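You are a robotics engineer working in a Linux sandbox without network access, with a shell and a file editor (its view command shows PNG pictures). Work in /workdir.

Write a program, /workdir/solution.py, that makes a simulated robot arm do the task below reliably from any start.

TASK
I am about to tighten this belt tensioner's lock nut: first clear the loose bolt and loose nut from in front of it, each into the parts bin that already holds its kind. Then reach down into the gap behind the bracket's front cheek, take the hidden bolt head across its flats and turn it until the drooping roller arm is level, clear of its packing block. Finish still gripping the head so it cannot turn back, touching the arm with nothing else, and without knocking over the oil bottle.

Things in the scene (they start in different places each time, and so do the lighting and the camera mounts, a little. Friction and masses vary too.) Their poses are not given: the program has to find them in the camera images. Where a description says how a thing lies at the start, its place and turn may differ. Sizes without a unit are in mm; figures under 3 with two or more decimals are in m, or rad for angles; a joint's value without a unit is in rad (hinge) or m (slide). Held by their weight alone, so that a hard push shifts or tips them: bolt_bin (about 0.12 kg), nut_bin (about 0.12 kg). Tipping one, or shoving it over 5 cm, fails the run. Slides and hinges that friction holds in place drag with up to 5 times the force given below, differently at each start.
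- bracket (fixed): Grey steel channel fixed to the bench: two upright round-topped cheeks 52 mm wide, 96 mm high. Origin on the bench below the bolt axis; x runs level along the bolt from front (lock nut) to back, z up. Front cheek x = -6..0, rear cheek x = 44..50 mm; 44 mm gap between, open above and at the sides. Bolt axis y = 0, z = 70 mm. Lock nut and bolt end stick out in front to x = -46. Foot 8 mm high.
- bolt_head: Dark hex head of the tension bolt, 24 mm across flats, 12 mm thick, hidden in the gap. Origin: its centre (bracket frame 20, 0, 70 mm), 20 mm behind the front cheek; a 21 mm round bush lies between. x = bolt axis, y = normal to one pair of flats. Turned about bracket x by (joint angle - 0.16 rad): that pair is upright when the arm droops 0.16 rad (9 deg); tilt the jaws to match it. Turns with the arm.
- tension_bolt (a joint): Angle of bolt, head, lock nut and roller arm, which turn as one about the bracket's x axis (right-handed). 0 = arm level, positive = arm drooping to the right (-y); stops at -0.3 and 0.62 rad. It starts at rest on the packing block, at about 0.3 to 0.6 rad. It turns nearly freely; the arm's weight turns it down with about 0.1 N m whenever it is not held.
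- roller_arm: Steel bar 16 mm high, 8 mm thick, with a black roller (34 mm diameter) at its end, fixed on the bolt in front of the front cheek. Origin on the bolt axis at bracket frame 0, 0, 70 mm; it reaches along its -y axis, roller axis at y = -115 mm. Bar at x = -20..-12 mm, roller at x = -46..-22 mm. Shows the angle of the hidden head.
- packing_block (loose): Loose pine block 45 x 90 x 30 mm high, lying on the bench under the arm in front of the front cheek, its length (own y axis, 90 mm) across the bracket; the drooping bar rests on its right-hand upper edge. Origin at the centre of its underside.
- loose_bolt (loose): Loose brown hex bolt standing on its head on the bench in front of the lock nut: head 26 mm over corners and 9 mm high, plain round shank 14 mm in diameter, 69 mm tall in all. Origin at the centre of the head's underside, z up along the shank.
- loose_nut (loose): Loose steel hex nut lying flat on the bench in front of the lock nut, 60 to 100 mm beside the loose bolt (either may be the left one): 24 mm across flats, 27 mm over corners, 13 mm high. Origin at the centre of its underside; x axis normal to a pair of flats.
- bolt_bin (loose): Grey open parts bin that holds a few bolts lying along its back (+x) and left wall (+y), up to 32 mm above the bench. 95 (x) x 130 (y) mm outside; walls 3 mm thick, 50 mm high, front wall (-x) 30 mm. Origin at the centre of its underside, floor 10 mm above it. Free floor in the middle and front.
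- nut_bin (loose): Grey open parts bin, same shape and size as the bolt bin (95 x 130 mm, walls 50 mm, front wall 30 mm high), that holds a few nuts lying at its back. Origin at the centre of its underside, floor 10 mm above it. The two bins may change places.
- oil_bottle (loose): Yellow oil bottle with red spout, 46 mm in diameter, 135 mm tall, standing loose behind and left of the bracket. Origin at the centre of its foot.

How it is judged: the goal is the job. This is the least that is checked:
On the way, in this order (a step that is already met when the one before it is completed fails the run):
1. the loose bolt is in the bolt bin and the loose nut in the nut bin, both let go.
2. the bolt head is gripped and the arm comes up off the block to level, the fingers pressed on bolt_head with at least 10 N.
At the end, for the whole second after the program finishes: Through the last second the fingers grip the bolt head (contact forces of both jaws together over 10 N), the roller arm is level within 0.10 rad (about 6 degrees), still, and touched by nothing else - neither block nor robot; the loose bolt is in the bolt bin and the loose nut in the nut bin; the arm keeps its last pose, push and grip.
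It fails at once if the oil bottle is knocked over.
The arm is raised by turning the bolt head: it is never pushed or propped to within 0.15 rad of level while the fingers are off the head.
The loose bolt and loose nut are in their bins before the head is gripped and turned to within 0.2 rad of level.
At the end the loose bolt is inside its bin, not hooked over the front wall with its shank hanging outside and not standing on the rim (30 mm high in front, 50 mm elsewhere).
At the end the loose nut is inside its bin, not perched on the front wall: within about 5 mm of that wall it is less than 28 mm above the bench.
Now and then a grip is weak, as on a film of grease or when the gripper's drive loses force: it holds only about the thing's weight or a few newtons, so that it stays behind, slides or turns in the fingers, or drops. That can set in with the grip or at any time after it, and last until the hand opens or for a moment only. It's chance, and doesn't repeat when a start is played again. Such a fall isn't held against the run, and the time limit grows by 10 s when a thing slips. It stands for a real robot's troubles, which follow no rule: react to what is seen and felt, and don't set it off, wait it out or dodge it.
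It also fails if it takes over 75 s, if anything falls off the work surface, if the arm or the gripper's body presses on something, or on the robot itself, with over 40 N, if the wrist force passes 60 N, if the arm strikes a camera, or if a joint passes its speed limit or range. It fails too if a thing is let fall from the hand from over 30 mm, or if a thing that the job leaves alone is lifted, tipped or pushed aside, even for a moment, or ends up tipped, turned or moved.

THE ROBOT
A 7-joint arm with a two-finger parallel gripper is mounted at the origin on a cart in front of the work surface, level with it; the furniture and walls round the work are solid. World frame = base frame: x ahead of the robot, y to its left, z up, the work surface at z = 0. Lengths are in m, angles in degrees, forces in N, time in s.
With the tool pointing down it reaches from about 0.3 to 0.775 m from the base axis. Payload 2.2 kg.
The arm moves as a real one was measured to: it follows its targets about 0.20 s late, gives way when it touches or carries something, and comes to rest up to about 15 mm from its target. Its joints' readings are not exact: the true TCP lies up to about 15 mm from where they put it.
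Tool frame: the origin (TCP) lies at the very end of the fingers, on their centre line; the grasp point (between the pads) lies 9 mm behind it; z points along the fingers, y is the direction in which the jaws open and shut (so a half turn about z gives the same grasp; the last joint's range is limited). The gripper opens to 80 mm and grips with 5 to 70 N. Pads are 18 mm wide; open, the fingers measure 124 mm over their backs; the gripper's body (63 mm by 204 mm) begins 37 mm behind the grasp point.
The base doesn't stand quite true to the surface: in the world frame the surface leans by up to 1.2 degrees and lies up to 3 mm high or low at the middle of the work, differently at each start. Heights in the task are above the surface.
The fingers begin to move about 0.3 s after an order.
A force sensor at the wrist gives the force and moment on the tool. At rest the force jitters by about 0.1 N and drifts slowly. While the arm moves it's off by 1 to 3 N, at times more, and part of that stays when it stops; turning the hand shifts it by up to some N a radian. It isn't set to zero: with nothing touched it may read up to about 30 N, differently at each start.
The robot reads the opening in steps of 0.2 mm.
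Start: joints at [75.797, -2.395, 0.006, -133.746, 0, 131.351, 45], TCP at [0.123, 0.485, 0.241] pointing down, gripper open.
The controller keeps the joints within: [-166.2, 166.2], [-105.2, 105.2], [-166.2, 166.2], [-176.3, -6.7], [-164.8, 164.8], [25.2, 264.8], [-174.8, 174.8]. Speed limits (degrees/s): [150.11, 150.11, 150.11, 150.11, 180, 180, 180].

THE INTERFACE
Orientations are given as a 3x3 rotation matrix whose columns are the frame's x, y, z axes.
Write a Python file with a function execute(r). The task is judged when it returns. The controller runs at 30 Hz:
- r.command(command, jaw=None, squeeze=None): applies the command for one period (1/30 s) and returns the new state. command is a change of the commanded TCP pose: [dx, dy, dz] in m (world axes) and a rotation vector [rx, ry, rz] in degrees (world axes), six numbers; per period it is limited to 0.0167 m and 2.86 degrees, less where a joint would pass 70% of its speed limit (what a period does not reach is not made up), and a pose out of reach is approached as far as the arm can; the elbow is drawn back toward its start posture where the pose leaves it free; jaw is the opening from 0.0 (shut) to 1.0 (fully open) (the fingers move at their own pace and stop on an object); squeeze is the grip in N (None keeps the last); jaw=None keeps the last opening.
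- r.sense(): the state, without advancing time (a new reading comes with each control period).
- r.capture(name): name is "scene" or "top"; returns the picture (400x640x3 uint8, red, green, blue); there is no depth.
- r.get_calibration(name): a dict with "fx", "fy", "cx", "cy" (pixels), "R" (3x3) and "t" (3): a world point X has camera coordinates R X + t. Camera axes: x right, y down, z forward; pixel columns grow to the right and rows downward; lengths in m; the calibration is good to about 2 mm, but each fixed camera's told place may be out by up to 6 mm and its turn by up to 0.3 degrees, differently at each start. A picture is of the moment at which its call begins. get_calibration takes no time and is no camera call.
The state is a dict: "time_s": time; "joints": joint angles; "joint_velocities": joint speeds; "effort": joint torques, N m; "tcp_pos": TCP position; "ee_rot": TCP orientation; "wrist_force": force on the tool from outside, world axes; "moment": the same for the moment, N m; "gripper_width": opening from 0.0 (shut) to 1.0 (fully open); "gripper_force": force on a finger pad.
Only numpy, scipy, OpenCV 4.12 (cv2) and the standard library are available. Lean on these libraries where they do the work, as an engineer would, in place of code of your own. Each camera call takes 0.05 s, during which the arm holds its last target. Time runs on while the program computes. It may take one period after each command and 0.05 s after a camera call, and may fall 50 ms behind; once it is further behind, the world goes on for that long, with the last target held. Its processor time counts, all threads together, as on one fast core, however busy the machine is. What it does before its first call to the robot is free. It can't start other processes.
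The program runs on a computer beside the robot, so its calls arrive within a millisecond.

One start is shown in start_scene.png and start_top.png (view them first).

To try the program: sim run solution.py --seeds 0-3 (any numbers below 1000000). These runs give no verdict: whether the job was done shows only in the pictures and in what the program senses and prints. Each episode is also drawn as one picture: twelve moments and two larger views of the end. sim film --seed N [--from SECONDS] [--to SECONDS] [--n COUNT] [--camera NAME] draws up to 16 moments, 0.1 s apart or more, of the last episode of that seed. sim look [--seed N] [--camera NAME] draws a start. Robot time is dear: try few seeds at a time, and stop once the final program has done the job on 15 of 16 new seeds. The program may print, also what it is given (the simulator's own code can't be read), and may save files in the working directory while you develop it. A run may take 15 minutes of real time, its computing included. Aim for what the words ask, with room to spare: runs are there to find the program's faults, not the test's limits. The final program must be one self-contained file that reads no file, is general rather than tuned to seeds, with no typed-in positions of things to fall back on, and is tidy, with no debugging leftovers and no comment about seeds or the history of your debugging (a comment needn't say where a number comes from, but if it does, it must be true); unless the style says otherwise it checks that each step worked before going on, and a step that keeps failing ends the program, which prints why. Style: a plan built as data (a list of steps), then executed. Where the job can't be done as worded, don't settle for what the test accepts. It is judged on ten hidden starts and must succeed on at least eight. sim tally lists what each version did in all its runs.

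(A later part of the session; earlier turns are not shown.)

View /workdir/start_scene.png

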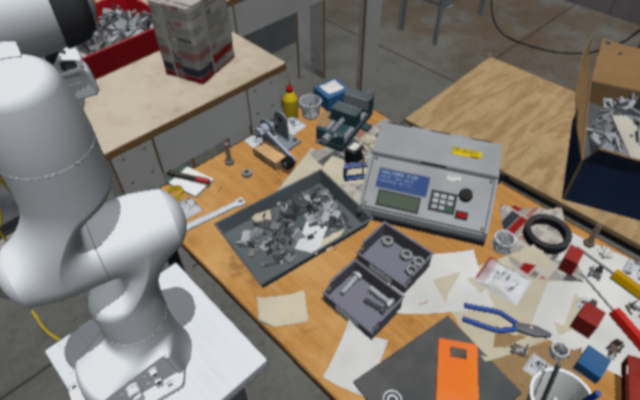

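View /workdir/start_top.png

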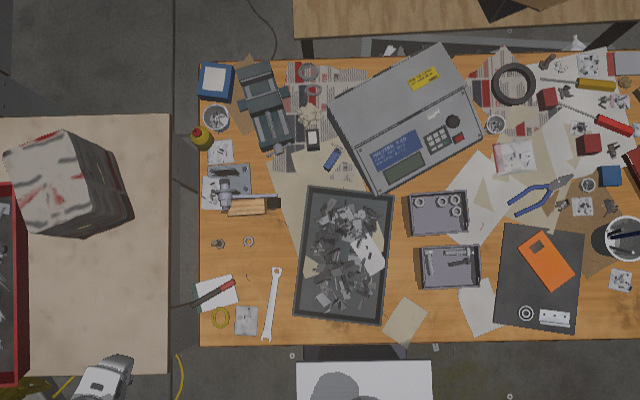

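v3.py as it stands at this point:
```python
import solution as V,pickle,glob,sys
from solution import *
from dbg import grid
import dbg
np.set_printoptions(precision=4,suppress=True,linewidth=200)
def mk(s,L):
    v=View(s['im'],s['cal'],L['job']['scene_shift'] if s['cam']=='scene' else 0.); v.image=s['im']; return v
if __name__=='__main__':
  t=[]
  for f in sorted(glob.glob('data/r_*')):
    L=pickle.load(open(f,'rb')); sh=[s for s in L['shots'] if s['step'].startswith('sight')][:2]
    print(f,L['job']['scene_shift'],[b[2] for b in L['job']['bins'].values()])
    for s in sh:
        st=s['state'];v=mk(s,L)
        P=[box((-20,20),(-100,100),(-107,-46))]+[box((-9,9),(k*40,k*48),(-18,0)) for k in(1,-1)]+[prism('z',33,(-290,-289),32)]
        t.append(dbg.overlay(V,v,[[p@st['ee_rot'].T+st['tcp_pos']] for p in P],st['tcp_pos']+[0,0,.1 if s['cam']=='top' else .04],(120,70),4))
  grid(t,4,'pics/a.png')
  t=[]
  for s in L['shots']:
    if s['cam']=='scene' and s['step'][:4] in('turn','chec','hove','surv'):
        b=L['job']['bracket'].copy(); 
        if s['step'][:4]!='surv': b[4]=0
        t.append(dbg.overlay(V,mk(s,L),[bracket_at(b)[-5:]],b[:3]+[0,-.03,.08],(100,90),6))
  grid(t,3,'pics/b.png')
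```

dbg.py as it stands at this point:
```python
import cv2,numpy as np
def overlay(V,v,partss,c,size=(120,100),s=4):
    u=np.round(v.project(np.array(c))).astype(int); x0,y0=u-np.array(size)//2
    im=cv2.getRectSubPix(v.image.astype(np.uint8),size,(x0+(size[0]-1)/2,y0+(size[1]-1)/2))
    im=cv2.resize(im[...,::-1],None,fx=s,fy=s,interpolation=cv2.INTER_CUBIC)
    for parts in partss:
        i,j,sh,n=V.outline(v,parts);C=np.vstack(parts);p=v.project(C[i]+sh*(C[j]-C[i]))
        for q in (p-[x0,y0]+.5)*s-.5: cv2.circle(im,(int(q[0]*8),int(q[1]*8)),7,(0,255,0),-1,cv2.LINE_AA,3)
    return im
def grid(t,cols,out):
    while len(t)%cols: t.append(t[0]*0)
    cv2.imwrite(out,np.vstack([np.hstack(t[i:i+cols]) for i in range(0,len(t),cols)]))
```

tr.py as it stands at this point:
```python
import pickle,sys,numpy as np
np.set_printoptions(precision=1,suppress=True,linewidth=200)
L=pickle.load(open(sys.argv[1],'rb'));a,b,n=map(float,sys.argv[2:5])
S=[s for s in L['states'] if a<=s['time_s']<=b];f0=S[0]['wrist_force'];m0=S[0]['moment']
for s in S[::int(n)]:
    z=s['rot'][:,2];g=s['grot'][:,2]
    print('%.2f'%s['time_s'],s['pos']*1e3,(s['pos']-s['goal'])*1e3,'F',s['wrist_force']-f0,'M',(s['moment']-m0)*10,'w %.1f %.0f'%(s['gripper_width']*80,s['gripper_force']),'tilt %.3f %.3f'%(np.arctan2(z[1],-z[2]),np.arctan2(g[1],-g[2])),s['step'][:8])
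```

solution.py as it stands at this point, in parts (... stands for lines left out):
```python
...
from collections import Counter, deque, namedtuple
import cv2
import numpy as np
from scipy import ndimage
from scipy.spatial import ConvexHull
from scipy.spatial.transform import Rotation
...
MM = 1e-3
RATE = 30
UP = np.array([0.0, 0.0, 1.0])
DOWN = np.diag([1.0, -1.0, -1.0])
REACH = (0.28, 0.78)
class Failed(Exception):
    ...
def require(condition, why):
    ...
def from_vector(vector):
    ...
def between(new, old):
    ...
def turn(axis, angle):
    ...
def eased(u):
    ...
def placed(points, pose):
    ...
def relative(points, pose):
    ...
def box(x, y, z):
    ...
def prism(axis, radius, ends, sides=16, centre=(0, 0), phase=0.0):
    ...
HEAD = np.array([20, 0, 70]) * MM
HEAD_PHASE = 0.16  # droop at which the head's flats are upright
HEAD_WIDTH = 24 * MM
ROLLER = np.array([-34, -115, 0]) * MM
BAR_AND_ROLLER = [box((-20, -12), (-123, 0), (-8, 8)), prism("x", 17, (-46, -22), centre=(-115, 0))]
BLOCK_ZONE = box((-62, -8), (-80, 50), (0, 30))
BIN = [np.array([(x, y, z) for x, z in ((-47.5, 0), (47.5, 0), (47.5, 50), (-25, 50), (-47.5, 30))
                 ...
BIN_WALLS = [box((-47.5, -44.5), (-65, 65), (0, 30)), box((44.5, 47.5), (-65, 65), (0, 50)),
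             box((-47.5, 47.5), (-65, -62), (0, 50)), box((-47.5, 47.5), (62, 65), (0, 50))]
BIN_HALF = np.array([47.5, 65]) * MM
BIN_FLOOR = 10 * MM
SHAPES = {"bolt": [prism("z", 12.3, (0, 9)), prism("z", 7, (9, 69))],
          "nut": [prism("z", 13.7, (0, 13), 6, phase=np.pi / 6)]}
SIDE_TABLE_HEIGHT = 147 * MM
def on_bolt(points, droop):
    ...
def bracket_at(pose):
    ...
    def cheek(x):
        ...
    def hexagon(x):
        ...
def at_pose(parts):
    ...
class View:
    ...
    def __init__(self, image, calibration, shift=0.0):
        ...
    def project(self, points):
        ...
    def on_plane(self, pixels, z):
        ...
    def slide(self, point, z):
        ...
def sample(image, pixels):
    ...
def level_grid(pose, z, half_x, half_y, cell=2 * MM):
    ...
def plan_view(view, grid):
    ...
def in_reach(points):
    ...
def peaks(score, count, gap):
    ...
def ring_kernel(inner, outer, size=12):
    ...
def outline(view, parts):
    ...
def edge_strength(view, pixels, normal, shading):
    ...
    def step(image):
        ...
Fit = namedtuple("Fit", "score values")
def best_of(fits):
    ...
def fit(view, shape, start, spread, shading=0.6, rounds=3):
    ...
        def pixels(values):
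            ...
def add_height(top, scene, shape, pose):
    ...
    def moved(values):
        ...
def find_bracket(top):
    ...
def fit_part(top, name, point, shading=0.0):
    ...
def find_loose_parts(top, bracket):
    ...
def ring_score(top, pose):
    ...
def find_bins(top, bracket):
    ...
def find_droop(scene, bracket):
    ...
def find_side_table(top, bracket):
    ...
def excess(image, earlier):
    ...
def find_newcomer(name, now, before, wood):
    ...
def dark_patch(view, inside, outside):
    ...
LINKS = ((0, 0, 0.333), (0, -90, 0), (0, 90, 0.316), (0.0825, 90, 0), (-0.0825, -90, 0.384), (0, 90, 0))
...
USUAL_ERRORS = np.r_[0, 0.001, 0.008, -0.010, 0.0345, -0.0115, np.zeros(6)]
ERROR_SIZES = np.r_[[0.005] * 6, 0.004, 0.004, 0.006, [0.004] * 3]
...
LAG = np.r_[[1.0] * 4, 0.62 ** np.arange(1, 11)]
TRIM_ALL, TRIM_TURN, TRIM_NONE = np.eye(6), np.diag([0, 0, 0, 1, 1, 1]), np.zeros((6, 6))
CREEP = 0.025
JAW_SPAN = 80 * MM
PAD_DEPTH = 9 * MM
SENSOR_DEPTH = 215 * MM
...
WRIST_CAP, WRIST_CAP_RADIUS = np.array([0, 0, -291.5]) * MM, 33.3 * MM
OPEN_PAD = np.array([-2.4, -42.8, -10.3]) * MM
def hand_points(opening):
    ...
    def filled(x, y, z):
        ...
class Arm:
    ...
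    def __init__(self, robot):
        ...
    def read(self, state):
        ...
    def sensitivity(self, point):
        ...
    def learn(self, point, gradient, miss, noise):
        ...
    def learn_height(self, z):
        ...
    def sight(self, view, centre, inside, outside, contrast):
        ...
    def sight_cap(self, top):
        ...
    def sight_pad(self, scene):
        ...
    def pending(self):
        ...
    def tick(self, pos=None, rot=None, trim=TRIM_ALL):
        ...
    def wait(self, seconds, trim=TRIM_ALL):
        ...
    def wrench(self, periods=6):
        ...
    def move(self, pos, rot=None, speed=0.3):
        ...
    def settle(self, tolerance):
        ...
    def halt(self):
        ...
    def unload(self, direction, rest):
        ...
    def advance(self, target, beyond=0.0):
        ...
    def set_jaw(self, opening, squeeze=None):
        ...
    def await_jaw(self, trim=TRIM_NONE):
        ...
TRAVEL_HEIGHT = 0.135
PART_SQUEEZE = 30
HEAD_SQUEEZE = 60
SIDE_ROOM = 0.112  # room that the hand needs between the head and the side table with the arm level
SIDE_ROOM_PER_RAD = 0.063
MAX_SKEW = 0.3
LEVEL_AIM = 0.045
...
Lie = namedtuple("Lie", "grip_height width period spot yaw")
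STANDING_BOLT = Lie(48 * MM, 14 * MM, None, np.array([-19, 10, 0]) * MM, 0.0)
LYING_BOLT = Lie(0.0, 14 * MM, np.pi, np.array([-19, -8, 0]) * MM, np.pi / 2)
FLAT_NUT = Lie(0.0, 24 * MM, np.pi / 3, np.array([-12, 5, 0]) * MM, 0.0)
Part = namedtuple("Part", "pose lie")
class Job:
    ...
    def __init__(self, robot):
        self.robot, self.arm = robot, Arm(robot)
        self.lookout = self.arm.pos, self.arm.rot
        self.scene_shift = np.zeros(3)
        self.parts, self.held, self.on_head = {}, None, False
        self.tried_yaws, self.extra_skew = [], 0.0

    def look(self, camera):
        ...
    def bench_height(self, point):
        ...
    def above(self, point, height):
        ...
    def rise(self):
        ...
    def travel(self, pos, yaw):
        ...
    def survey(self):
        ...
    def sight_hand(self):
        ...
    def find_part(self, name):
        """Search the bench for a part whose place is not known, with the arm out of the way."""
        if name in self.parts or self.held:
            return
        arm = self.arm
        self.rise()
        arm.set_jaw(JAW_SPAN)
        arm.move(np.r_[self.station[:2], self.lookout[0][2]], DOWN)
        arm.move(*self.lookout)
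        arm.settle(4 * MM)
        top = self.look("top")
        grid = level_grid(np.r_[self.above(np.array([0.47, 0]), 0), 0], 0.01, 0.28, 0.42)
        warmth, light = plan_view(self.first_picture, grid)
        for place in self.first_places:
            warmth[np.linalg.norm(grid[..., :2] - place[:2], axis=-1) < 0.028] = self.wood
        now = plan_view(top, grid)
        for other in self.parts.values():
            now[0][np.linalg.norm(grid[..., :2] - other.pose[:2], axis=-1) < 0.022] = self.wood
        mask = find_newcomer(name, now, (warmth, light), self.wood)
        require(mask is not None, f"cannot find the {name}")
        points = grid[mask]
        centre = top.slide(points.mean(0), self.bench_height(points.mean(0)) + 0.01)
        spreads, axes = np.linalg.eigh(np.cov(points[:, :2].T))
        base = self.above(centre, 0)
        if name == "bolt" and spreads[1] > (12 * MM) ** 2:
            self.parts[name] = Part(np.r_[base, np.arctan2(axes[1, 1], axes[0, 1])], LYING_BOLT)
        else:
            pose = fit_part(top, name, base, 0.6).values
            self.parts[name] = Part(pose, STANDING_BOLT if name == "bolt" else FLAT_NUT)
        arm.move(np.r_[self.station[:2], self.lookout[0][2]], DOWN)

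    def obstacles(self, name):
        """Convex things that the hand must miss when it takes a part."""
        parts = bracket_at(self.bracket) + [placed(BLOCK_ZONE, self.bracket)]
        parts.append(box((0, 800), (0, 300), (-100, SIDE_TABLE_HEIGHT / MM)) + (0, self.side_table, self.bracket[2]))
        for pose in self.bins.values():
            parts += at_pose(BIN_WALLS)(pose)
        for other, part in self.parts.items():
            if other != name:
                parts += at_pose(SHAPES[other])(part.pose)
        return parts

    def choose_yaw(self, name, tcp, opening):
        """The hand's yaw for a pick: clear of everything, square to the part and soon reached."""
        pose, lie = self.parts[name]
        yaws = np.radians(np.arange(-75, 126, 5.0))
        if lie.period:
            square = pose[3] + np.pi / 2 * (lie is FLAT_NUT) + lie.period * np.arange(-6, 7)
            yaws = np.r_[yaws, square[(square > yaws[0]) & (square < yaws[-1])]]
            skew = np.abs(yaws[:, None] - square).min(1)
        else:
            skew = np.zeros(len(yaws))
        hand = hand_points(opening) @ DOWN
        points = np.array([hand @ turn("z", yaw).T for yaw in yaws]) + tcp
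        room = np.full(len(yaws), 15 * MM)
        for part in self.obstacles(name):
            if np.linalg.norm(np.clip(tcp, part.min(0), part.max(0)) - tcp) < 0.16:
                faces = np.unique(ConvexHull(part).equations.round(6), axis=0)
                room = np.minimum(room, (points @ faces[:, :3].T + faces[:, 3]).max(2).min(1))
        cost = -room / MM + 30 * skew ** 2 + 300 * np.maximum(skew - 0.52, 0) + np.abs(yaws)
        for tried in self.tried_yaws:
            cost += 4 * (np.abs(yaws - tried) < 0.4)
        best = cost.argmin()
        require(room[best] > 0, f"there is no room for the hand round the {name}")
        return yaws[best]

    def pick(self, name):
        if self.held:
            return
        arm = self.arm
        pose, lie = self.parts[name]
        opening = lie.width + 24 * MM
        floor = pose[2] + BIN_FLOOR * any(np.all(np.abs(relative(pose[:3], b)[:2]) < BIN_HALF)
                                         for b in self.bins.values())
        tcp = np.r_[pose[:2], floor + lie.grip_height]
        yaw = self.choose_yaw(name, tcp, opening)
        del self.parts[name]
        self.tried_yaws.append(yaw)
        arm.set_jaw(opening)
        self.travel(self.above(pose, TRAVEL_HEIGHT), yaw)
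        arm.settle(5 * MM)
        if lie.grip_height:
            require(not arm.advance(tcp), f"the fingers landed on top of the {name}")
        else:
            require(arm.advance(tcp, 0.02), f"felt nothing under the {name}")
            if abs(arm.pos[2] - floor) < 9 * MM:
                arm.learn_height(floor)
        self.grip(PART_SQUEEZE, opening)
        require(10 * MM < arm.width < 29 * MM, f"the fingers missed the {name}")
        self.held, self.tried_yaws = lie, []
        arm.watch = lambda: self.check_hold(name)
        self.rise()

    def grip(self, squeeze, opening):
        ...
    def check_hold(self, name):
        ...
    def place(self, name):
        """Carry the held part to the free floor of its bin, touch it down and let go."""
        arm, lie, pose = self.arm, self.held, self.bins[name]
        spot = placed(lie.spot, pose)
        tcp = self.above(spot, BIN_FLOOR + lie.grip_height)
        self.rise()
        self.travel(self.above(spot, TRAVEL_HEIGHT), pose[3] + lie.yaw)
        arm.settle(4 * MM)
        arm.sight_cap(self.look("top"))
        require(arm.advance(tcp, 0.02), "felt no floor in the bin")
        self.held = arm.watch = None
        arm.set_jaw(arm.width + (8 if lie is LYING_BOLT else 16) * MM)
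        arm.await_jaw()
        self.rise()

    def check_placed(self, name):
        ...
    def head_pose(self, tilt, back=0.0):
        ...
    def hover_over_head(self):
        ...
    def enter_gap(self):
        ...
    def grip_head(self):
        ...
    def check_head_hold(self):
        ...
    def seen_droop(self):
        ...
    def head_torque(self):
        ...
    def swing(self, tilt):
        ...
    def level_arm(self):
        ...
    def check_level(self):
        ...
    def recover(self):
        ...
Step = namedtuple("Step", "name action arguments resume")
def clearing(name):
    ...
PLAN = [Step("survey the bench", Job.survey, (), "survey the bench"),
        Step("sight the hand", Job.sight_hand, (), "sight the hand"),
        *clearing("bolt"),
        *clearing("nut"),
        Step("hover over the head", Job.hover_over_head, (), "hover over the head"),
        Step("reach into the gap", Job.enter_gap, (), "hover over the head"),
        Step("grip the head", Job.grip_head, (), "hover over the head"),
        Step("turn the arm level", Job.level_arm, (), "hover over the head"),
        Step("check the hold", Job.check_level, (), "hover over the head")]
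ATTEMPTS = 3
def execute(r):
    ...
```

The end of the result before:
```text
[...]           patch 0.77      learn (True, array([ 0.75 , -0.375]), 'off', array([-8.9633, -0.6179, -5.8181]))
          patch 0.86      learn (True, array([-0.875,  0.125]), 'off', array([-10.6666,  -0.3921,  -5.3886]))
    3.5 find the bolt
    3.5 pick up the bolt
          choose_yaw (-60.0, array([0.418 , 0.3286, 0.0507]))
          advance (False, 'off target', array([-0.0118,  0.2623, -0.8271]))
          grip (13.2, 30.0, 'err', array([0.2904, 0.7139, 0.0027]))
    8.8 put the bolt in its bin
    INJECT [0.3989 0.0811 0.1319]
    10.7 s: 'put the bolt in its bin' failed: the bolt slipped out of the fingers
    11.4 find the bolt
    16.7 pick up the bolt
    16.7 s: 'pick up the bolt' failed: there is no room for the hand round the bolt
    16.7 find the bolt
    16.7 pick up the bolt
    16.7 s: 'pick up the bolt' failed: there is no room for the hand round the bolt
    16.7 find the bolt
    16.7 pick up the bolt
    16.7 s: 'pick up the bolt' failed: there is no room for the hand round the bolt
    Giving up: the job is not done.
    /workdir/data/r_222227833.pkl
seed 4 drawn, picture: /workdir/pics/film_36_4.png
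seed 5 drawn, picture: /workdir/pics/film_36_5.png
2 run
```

```bash
cd /workdir; cat > v5.py <<'E'
import solution as V,pickle,glob,sys
from solution import *
from v3 import mk
import dbg
t=[]
for f in sys.argv[1:]:
    L=pickle.load(open(f,'rb'));J=L['job'];ref=L['shots'][0]
    for now in [s for s in L['shots'] if s['step'].startswith('find') and s['cam']=='top']:
        name=now['step'].split()[-1];a,b=mk(ref,L),mk(now,L)
        g=level_grid((.47,0,J['bracket'][2],0),.01,.28,.42)
        w,l=plan_view(a,g)
        for p in J['first_places']: w[np.linalg.norm(g[...,:2]-p[:2],axis=-1)<.028]=J['wood']
        m=find_newcomer(name,plan_view(b,g),(w,l),J['wood'])
        im=sample(now['im'],a.project(g))[...,::-1].copy()
        d=np.dstack([np.clip(x,0,255).astype(np.uint8) for x in(1500*excess(plan_view(b,g)[1],l),3000*excess(plan_view(b,g)[0],w),0*l if m is None else 255*m)])
        t.append(cv2.resize(np.hstack([x[::-1,::-1] for x in(im,d)]),None,fx=2,fy=2,interpolation=cv2.INTER_CUBIC))
dbg.grid(t,1,'pics/a.png')
E
python3 v5.py data/r_222232835.pkl data/r_222227833.pkl;python3 tr.py data/r_222232835.pkl 9.6 11 2
```

View /workdir/pics/a.png

```text
9.62 [460.2 201.5 136.3] [ 4.  93.1 -6.2] F [0. 0. 0.] M [0. 0. 0.] w 13.2 30 tilt -0.002 -0.000 put the 
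9.68 [463.4 173.1 136.9] [ 4.6 94.3 -5.7] F [-0.9 -0.2  1.2] M [-0.2 -0.  -0.1] w 13.2 30 tilt -0.002 -0.000 put the 
9.75 [466.1 143.6 137.7] [ 4.6 94.7 -5.1] F [-0.5  0.6  1.5] M [-0.3  0.  -0.1] w 13.2 30 tilt -0.001 -0.000 put the 
9.82 [468.3 113.7 138.5] [ 4.1 94.6 -4.4] F [-0.6 -0.7 -0.6] M [-0.4 -0.  -0.2] w 13.2 30 tilt 0.002 -0.000 put the 
9.88 [470.   83.6 139.4] [ 3.2 93.9 -3.7] F [-3.3 -0.8  1.2] M [-0.7  0.2 -0.3] w 13.2 30 tilt 0.007 -0.000 put the 
9.95 [471.5  53.7 140.4] [ 2.1 92.7 -2.9] F [-1.9 -1.9  0.3] M [-0.8  0.4 -0.4] w 13.2 30 tilt 0.012 -0.000 put the 
10.02 [473.   24.1 141.3] [ 1.2 90.8 -2.1] F [-0.3 -1.5  0.4] M [-1.  -1.4 -0.5] w 13.2 30 tilt 0.018 -0.000 put the 
10.08 [474.   -4.9 141.9] [-0.2 88.1 -1.6] F [-2.7 -0.2 -1.3] M [-1.2  0.5 -0.6] w 13.2 30 tilt 0.024 -0.000 put the 
10.15 [473.7 -32.8 142.5] [-2.7 84.8 -1.2] F [-2.4 -0.3 -0.6] M [-1.5  1.1 -0.6] w 13.2 30 tilt 0.030 -0.000 put the 
10.22 [473.4 -59.5 143.9] [-5.  80.8  0.1] F [-0.8  1.7  1.5] M [-1.4  1.1 -0.7] w 16.7 0 tilt 0.035 -0.000 put the 
10.28 [473.9 -84.8 145.9] [-6.3 75.9  2. ] F [-1.2 -0.7 -0. ] M [-1.5  1.3 -0.8] w 20.0 0 tilt 0.039 -0.000 put the 
10.35 [ 474.8 -108.3  148. ] [-7.  70.1  4. ] F [-1.4  0.2 -1.3] M [-1.4  1.3 -0.9] w 21.0 0 tilt 0.041 -0.000 put the 
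10.42 [ 476.  -130.   149.7] [-7.1 63.3  5.6] F [-2.1  0.6 -0.4] M [-1.5  1.4 -1. ] w 21.2 0 tilt 0.044 -0.000 put the 
10.48 [ 477.5 -149.6  150.8] [-6.6 55.3  6.7] F [-2.1 -0.5 -0.5] M [-1.5  1.2 -1. ] w 21.2 0 tilt 0.045 -0.000 put the 
10.55 [ 479.1 -167.   151.4] [-5.8 45.9  7.1] F [-2.1 -0.7  0.7] M [-1.6  1.2 -1. ] w 21.2 0 tilt 0.046 -0.000 put the 
10.62 [ 480.6 -182.3  151.3] [-4.7 34.8  7.1] F [-1.6 -0.8  0.4] M [-1.8  1.2 -1.1] w 17.9 0 tilt 0.046 -0.000 put the 
10.68 [ 481.9 -194.9  150.7] [-3.4 22.8  6.5] F [-2.1 -1.5  1.3] M [-2.   1.4 -1.2] w 11.9 0 tilt 0.045 -0.000 put the 
10.75 [ 483.2 -204.1  149.8] [-2.1 13.5  5.6] F [-1.3 -2.2 -0.3] M [-2.1  1.4 -1.2] w 5.6 0 tilt 0.044 -0.000 put the 
10.82 [ 484.6 -209.5  148.6] [-0.7  8.1  4.4] F [-1.3 -1.   0.1] M [-1.8  1.4 -1.2] w 1.4 0 tilt 0.043 -0.000 put the 
10.88 [ 486.2 -211.5  147.2] [0.8 6.2 2.9] F [-1.9 -0.3  0.7] M [-1.2  1.2 -1.3] w 0.4 0 tilt 0.042 -0.000 put the 
10.95 [ 487.7 -211.   145.8] [2.4 6.6 1.6] F [-0.7  0.2  0.6] M [-0.8  1.1 -1.3] w 0.4 0 tilt 0.043 -0.000 put the
```

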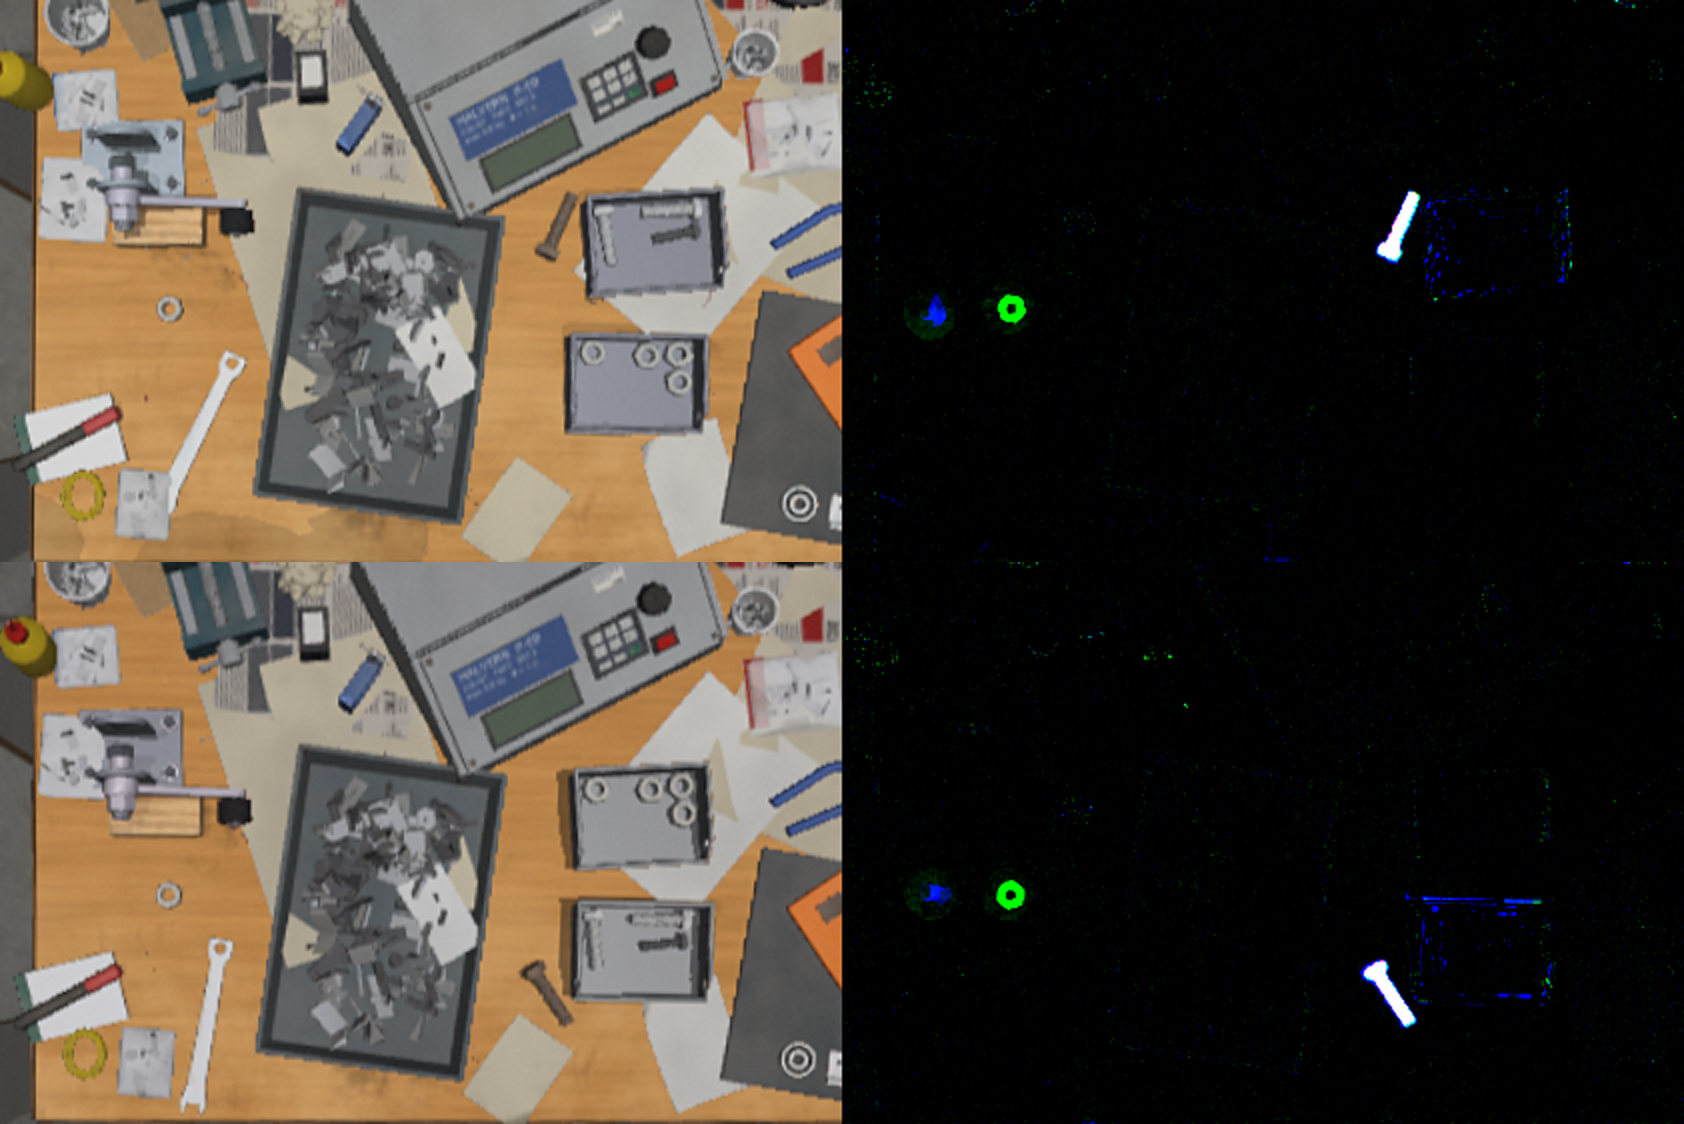

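```bash
cd /workdir; python3 - <<'E'
s=open('solution.py').read()
def rep(a,b,n=1):
    global s
    assert s.count(a)>=1,a
    s=s.replace(a,b)
a=s.index("    def obstacles"); b=s.index("    def choose_yaw")
s=s[:a]+'''    def obstacles(self, name):
        """Convex things that the hand must miss when it takes a part, each with the overlap it forgives."""
        table = box((0, 800), (0, 300), (-100, SIDE_TABLE_HEIGHT / MM)) + (0, self.side_table, self.bracket[2])
        firm = [*bracket_at(self.bracket), placed(BLOCK_ZONE, self.bracket), table]
        for other, part in self.parts.items():
            if other != name:
                firm += at_pose(SHAPES[other])(part.pose)
        walls = [wall for pose in self.bins.values() for wall in at_pose(BIN_WALLS)(pose)]
        return [(part, 0) for part in firm] + [(wall, 4 * MM) for wall in walls]

'''+s[b:]
rep("for part in self.obstacles(name):","for part, give in self.obstacles(name):")
rep(".max(2).min(1))\n        cost",".max(2).min(1) + give)\n        cost")
a=s.index("        floor = pose[2] + BIN_FLOOR"); b=s.index("        tcp = np.r_[pose[:2], floor")
s=s[:a]+'''        outside_bins = min(np.max(np.abs(relative(pose[:3], b)[:2]) - BIN_HALF) for b in self.bins.values())
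        floor = pose[2] + (BIN_FLOOR if outside_bins < 0 else 0)
'''+s[b:]
rep("opening = lie.width + 24 * MM","opening = lie.width + 20 * MM")
rep('''            if abs(arm.pos[2] - floor) < 9 * MM:
                arm.learn_height(floor)
''','''            require(outside_bins > 0.04 or arm.pos[2] < floor + 16 * MM, "the fingers landed on a bin")
            if name not in self.dropped:
                arm.learn_height(floor)
''')
rep("        self.tried_yaws, self.extra_skew = [], 0.0","        self.dropped, self.tried_yaws, self.extra_skew = set(), [], 0.0")
rep("        self.rise()\n        arm.set_jaw(JAW_SPAN)\n","        self.dropped.add(name)\n        self.rise()\n        arm.set_jaw(JAW_SPAN)\n")
rep('''        require(arm.advance(tcp, 0.02), "felt no floor in the bin")
''','''        arm.advance(tcp, 0.014)  # a part that slides in the fingers is down without being felt
''')
open('solution.py','w').write(s)
E
echo '{"drop":[{"step":"put the bolt in its bin","t":1.0},{"step":"put the nut in its bin","t":0.55}],"skip":["head","gap","level","hold"]}' > opt.json; sim run dev.py --seeds 4 | grep -v patch
echo '{"drop":[{"step":"put the bolt in its bin","t":0.6},{"step":"put the nut in its bin","t":0.7}],"skip":["head","gap","level","hold"]}' > opt.json; sim run dev.py --seeds 5,7 | grep -v patch
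```

```text
seed 4: ran (41.43 s, 0.41 s of it while the program computed)
  peaks (forces smoothed over 0.04 s; joint_speed as a share of its limit): {'wrist_N': 15.42, 'joint_speed': 0.63}
  printed:
    0.0 survey the bench
       bracket [0.56   0.2879 0.0063 0.0217 0.455 ] gap 0.1321 slope [-0.0014 -0.0056]
    0.0 sight the hand
    3.4 find the bolt
    3.4 pick up the bolt
          choose_yaw (-60.0, array([0.4366, 0.3298, 0.0543]))
          advance (False, 'off target', array([-0.2485,  0.5793, -0.7778]))
          grip (13.2, 29.6, 'err', array([ 0.5252,  0.4349, -0.1038]))
    8.6 put the bolt in its bin
    INJECT [0.47   0.0836 0.1394]
    10.6 s: 'put the bolt in its bin' failed: the bolt slipped out of the fingers
    11.3 find the bolt
    16.7 pick up the bolt
          choose_yaw (-20.0, array([ 0.5219, -0.1374,  0.0087]))
          advance (True, 'off target', array([ 0.1572, -0.2059, 45.4682]))
    20.6 s: 'pick up the bolt' failed: the fingers landed on a bin
    20.6 find the bolt
    26.4 pick up the bolt
          choose_yaw (-45.0, array([ 0.5241, -0.1402,  0.0087]))
          advance (True, 'off target', array([ 0.216 ,  0.0873, 44.715 ]))
    30.3 s: 'pick up the bolt' failed: the fingers landed on a bin
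    30.3 find the bolt
    36.1 pick up the bolt
          choose_yaw (-20.0, array([ 0.5223, -0.1375,  0.0087]))
          advance (True, 'off target', array([ 0.2636, -0.2061, 45.3761]))
    40.0 s: 'pick up the bolt' failed: the fingers landed on a bin
    Giving up: the job is not done.
    /workdir/data/r_222408534.pkl
seed 4 drawn, picture: /workdir/pics/film_37_4.png
1 run
seed 5: stopped at 75.00 s: out of time (75.0 s, 0.57 s of it while the program computed)
  peaks (forces smoothed over 0.04 s; joint_speed as a share of its limit): {'wrist_N': 12.99, 'joint_speed': 0.69}
  printed:
    0.0 survey the bench
       bracket [0.5321 0.2906 0.0027 0.0096 0.4118] gap 0.1268 slope [0.0014 0.0067]
    0.0 sight the hand
    3.3 find the bolt
    3.3 pick up the bolt
          choose_yaw (-60.0, array([0.418 , 0.3286, 0.0507]))
          advance (False, 'off target', array([-0.0115,  0.2613, -0.8296]))
          grip (13.2, 30.0, 'err', array([0.3054, 0.7055, 0.0183]))
    8.6 put the bolt in its bin
    INJECT [0.4167 0.2515 0.1303]
    10.1 s: 'put the bolt in its bin' failed: the bolt slipped out of the fingers
    10.8 find the bolt
    15.9 pick up the bolt
          choose_yaw (55.0, array([0.363 , 0.0175, 0.0007]))
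          advance (True, 'off target', array([ 0.2935, -0.1144,  0.5859]))
          grip (13.2, 29.7, 'err', array([0.716 , 0.6578, 0.7352]))
    22.4 put the bolt in its bin
          advance (True, 'off target', array([ 1.5586, -1.0828,  6.6144]))
    28.5 check the bolt
    31.0 find the nut
    31.0 pick up the nut
          choose_yaw (-7.0, array([0.4177, 0.2528, 0.0027]))
          advance (True, 'off target', array([ 0.1354, -0.093 ,  0.1803]))
          learn (True, array([-0.0002]), 'off', array([-9.7696, -0.9451, -4.9867]))
          learn_height 
          grip (23.5, 30.0, 'err', array([1.3327, 1.8378, 0.9331]))
    36.8 put the nut in its bin
    INJECT [0.4381 0.1317 0.1325]
    38.5 s: 'put the nut in its bin' failed: the nut slipped out of the fingers
    39.2 find the nut
    44.6 pick up the nut
          choose_yaw (30.0, array([ 0.401 , -0.2818,  0.0088]))
          advance (True, 'off target', array([ 1.8582, -0.2001, 11.7368]))
          grip (25.5, 33.4, 'err', array([ 1.2847, -1.75  ,  2.6494]))
    51.4 put the nut in its bin
          advance (True, 'off target', array([ 2.5275, -5.6685, 66.3308]))
    55.4 check the nut
    57.7 s: 'check the nut' failed: the nut sticks out of its bin
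    57.7 find the nut
    62.0 pick up the nut
          choose_yaw (-40.0, array([ 0.32  , -0.2735,  0.0087]))
          advance (False, 'off target', array([ -0.397 ,  -0.599 , -16.4077]))
    68.0 s: 'pick up the nut' failed: felt nothing under the nut
    68.0 find the nut
    74.3 pick up the nut
          choose_yaw (-70.0, array([ 0.3195, -0.2722,  0.0087]))
seed 7: ran (42.72 s, 0.5 s of it while the program computed)
  peaks (forces smoothed over 0.04 s; joint_speed as a share of its limit): {'wrist_N': 2.18, 'joint_speed': 0.61}
  printed:
    0.0 survey the bench
       bracket [ 0.5268  0.2856  0.0032 -0.1244  0.4976] gap 0.137 slope [0.0022 0.0169]
    0.0 sight the hand
    3.4 find the bolt
    3.4 pick up the bolt
          choose_yaw (-65.0, array([0.406 , 0.335 , 0.0512]))
          advance (False, 'off target', array([-0.1622,  0.1985, -0.8153]))
          grip (13.2, 30.0, 'err', array([0.4623, 0.7575, 0.0898]))
    8.8 put the bolt in its bin
    INJECT [0.41   0.2573 0.1309]
    10.3 s: 'put the bolt in its bin' failed: the bolt slipped out of the fingers
    11.0 find the bolt
    16.1 pick up the bolt
          choose_yaw (0.0, array([0.3614, 0.0002, 0.0458]))
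          advance (False, 'off target', array([ 0.1132, -0.4049, -0.8631]))
          grip (0.4, 0.0, 'err', array([ 0.5884,  0.1923, -0.4515]))
    21.0 s: 'pick up the bolt' failed: the fingers missed the bolt
    21.0 find the bolt
    26.3 pick up the bolt
          choose_yaw (-25.0, array([ 0.3653, -0.0026,  0.0458]))
          advance (False, 'off target', array([ 0.126 , -0.3958, -1.5854]))
          grip (0.4, 0.0, 'err', array([ 0.5895,  0.2449, -0.4164]))
    31.2 s: 'pick up the bolt' failed: the fingers missed the bolt
    31.2 find the bolt
    36.5 pick up the bolt
          choose_yaw (25.0, array([ 0.3652, -0.0026,  0.0458]))
          advance (False, 'off target', array([ 0.1183, -0.4402, -0.8889]))
          grip (0.4, 0.0, 'err', array([ 0.5873,  0.273 , -0.4571]))
    41.3 s: 'pick up the bolt' failed: the fingers missed the bolt
    Giving up: the job is not done.
    /workdir/data/r_222546197.pkl
seed 5 drawn, picture: /workdir/pics/film_39_5.png
seed 7 drawn, picture: /workdir/pics/film_39_7.png
2 run
```

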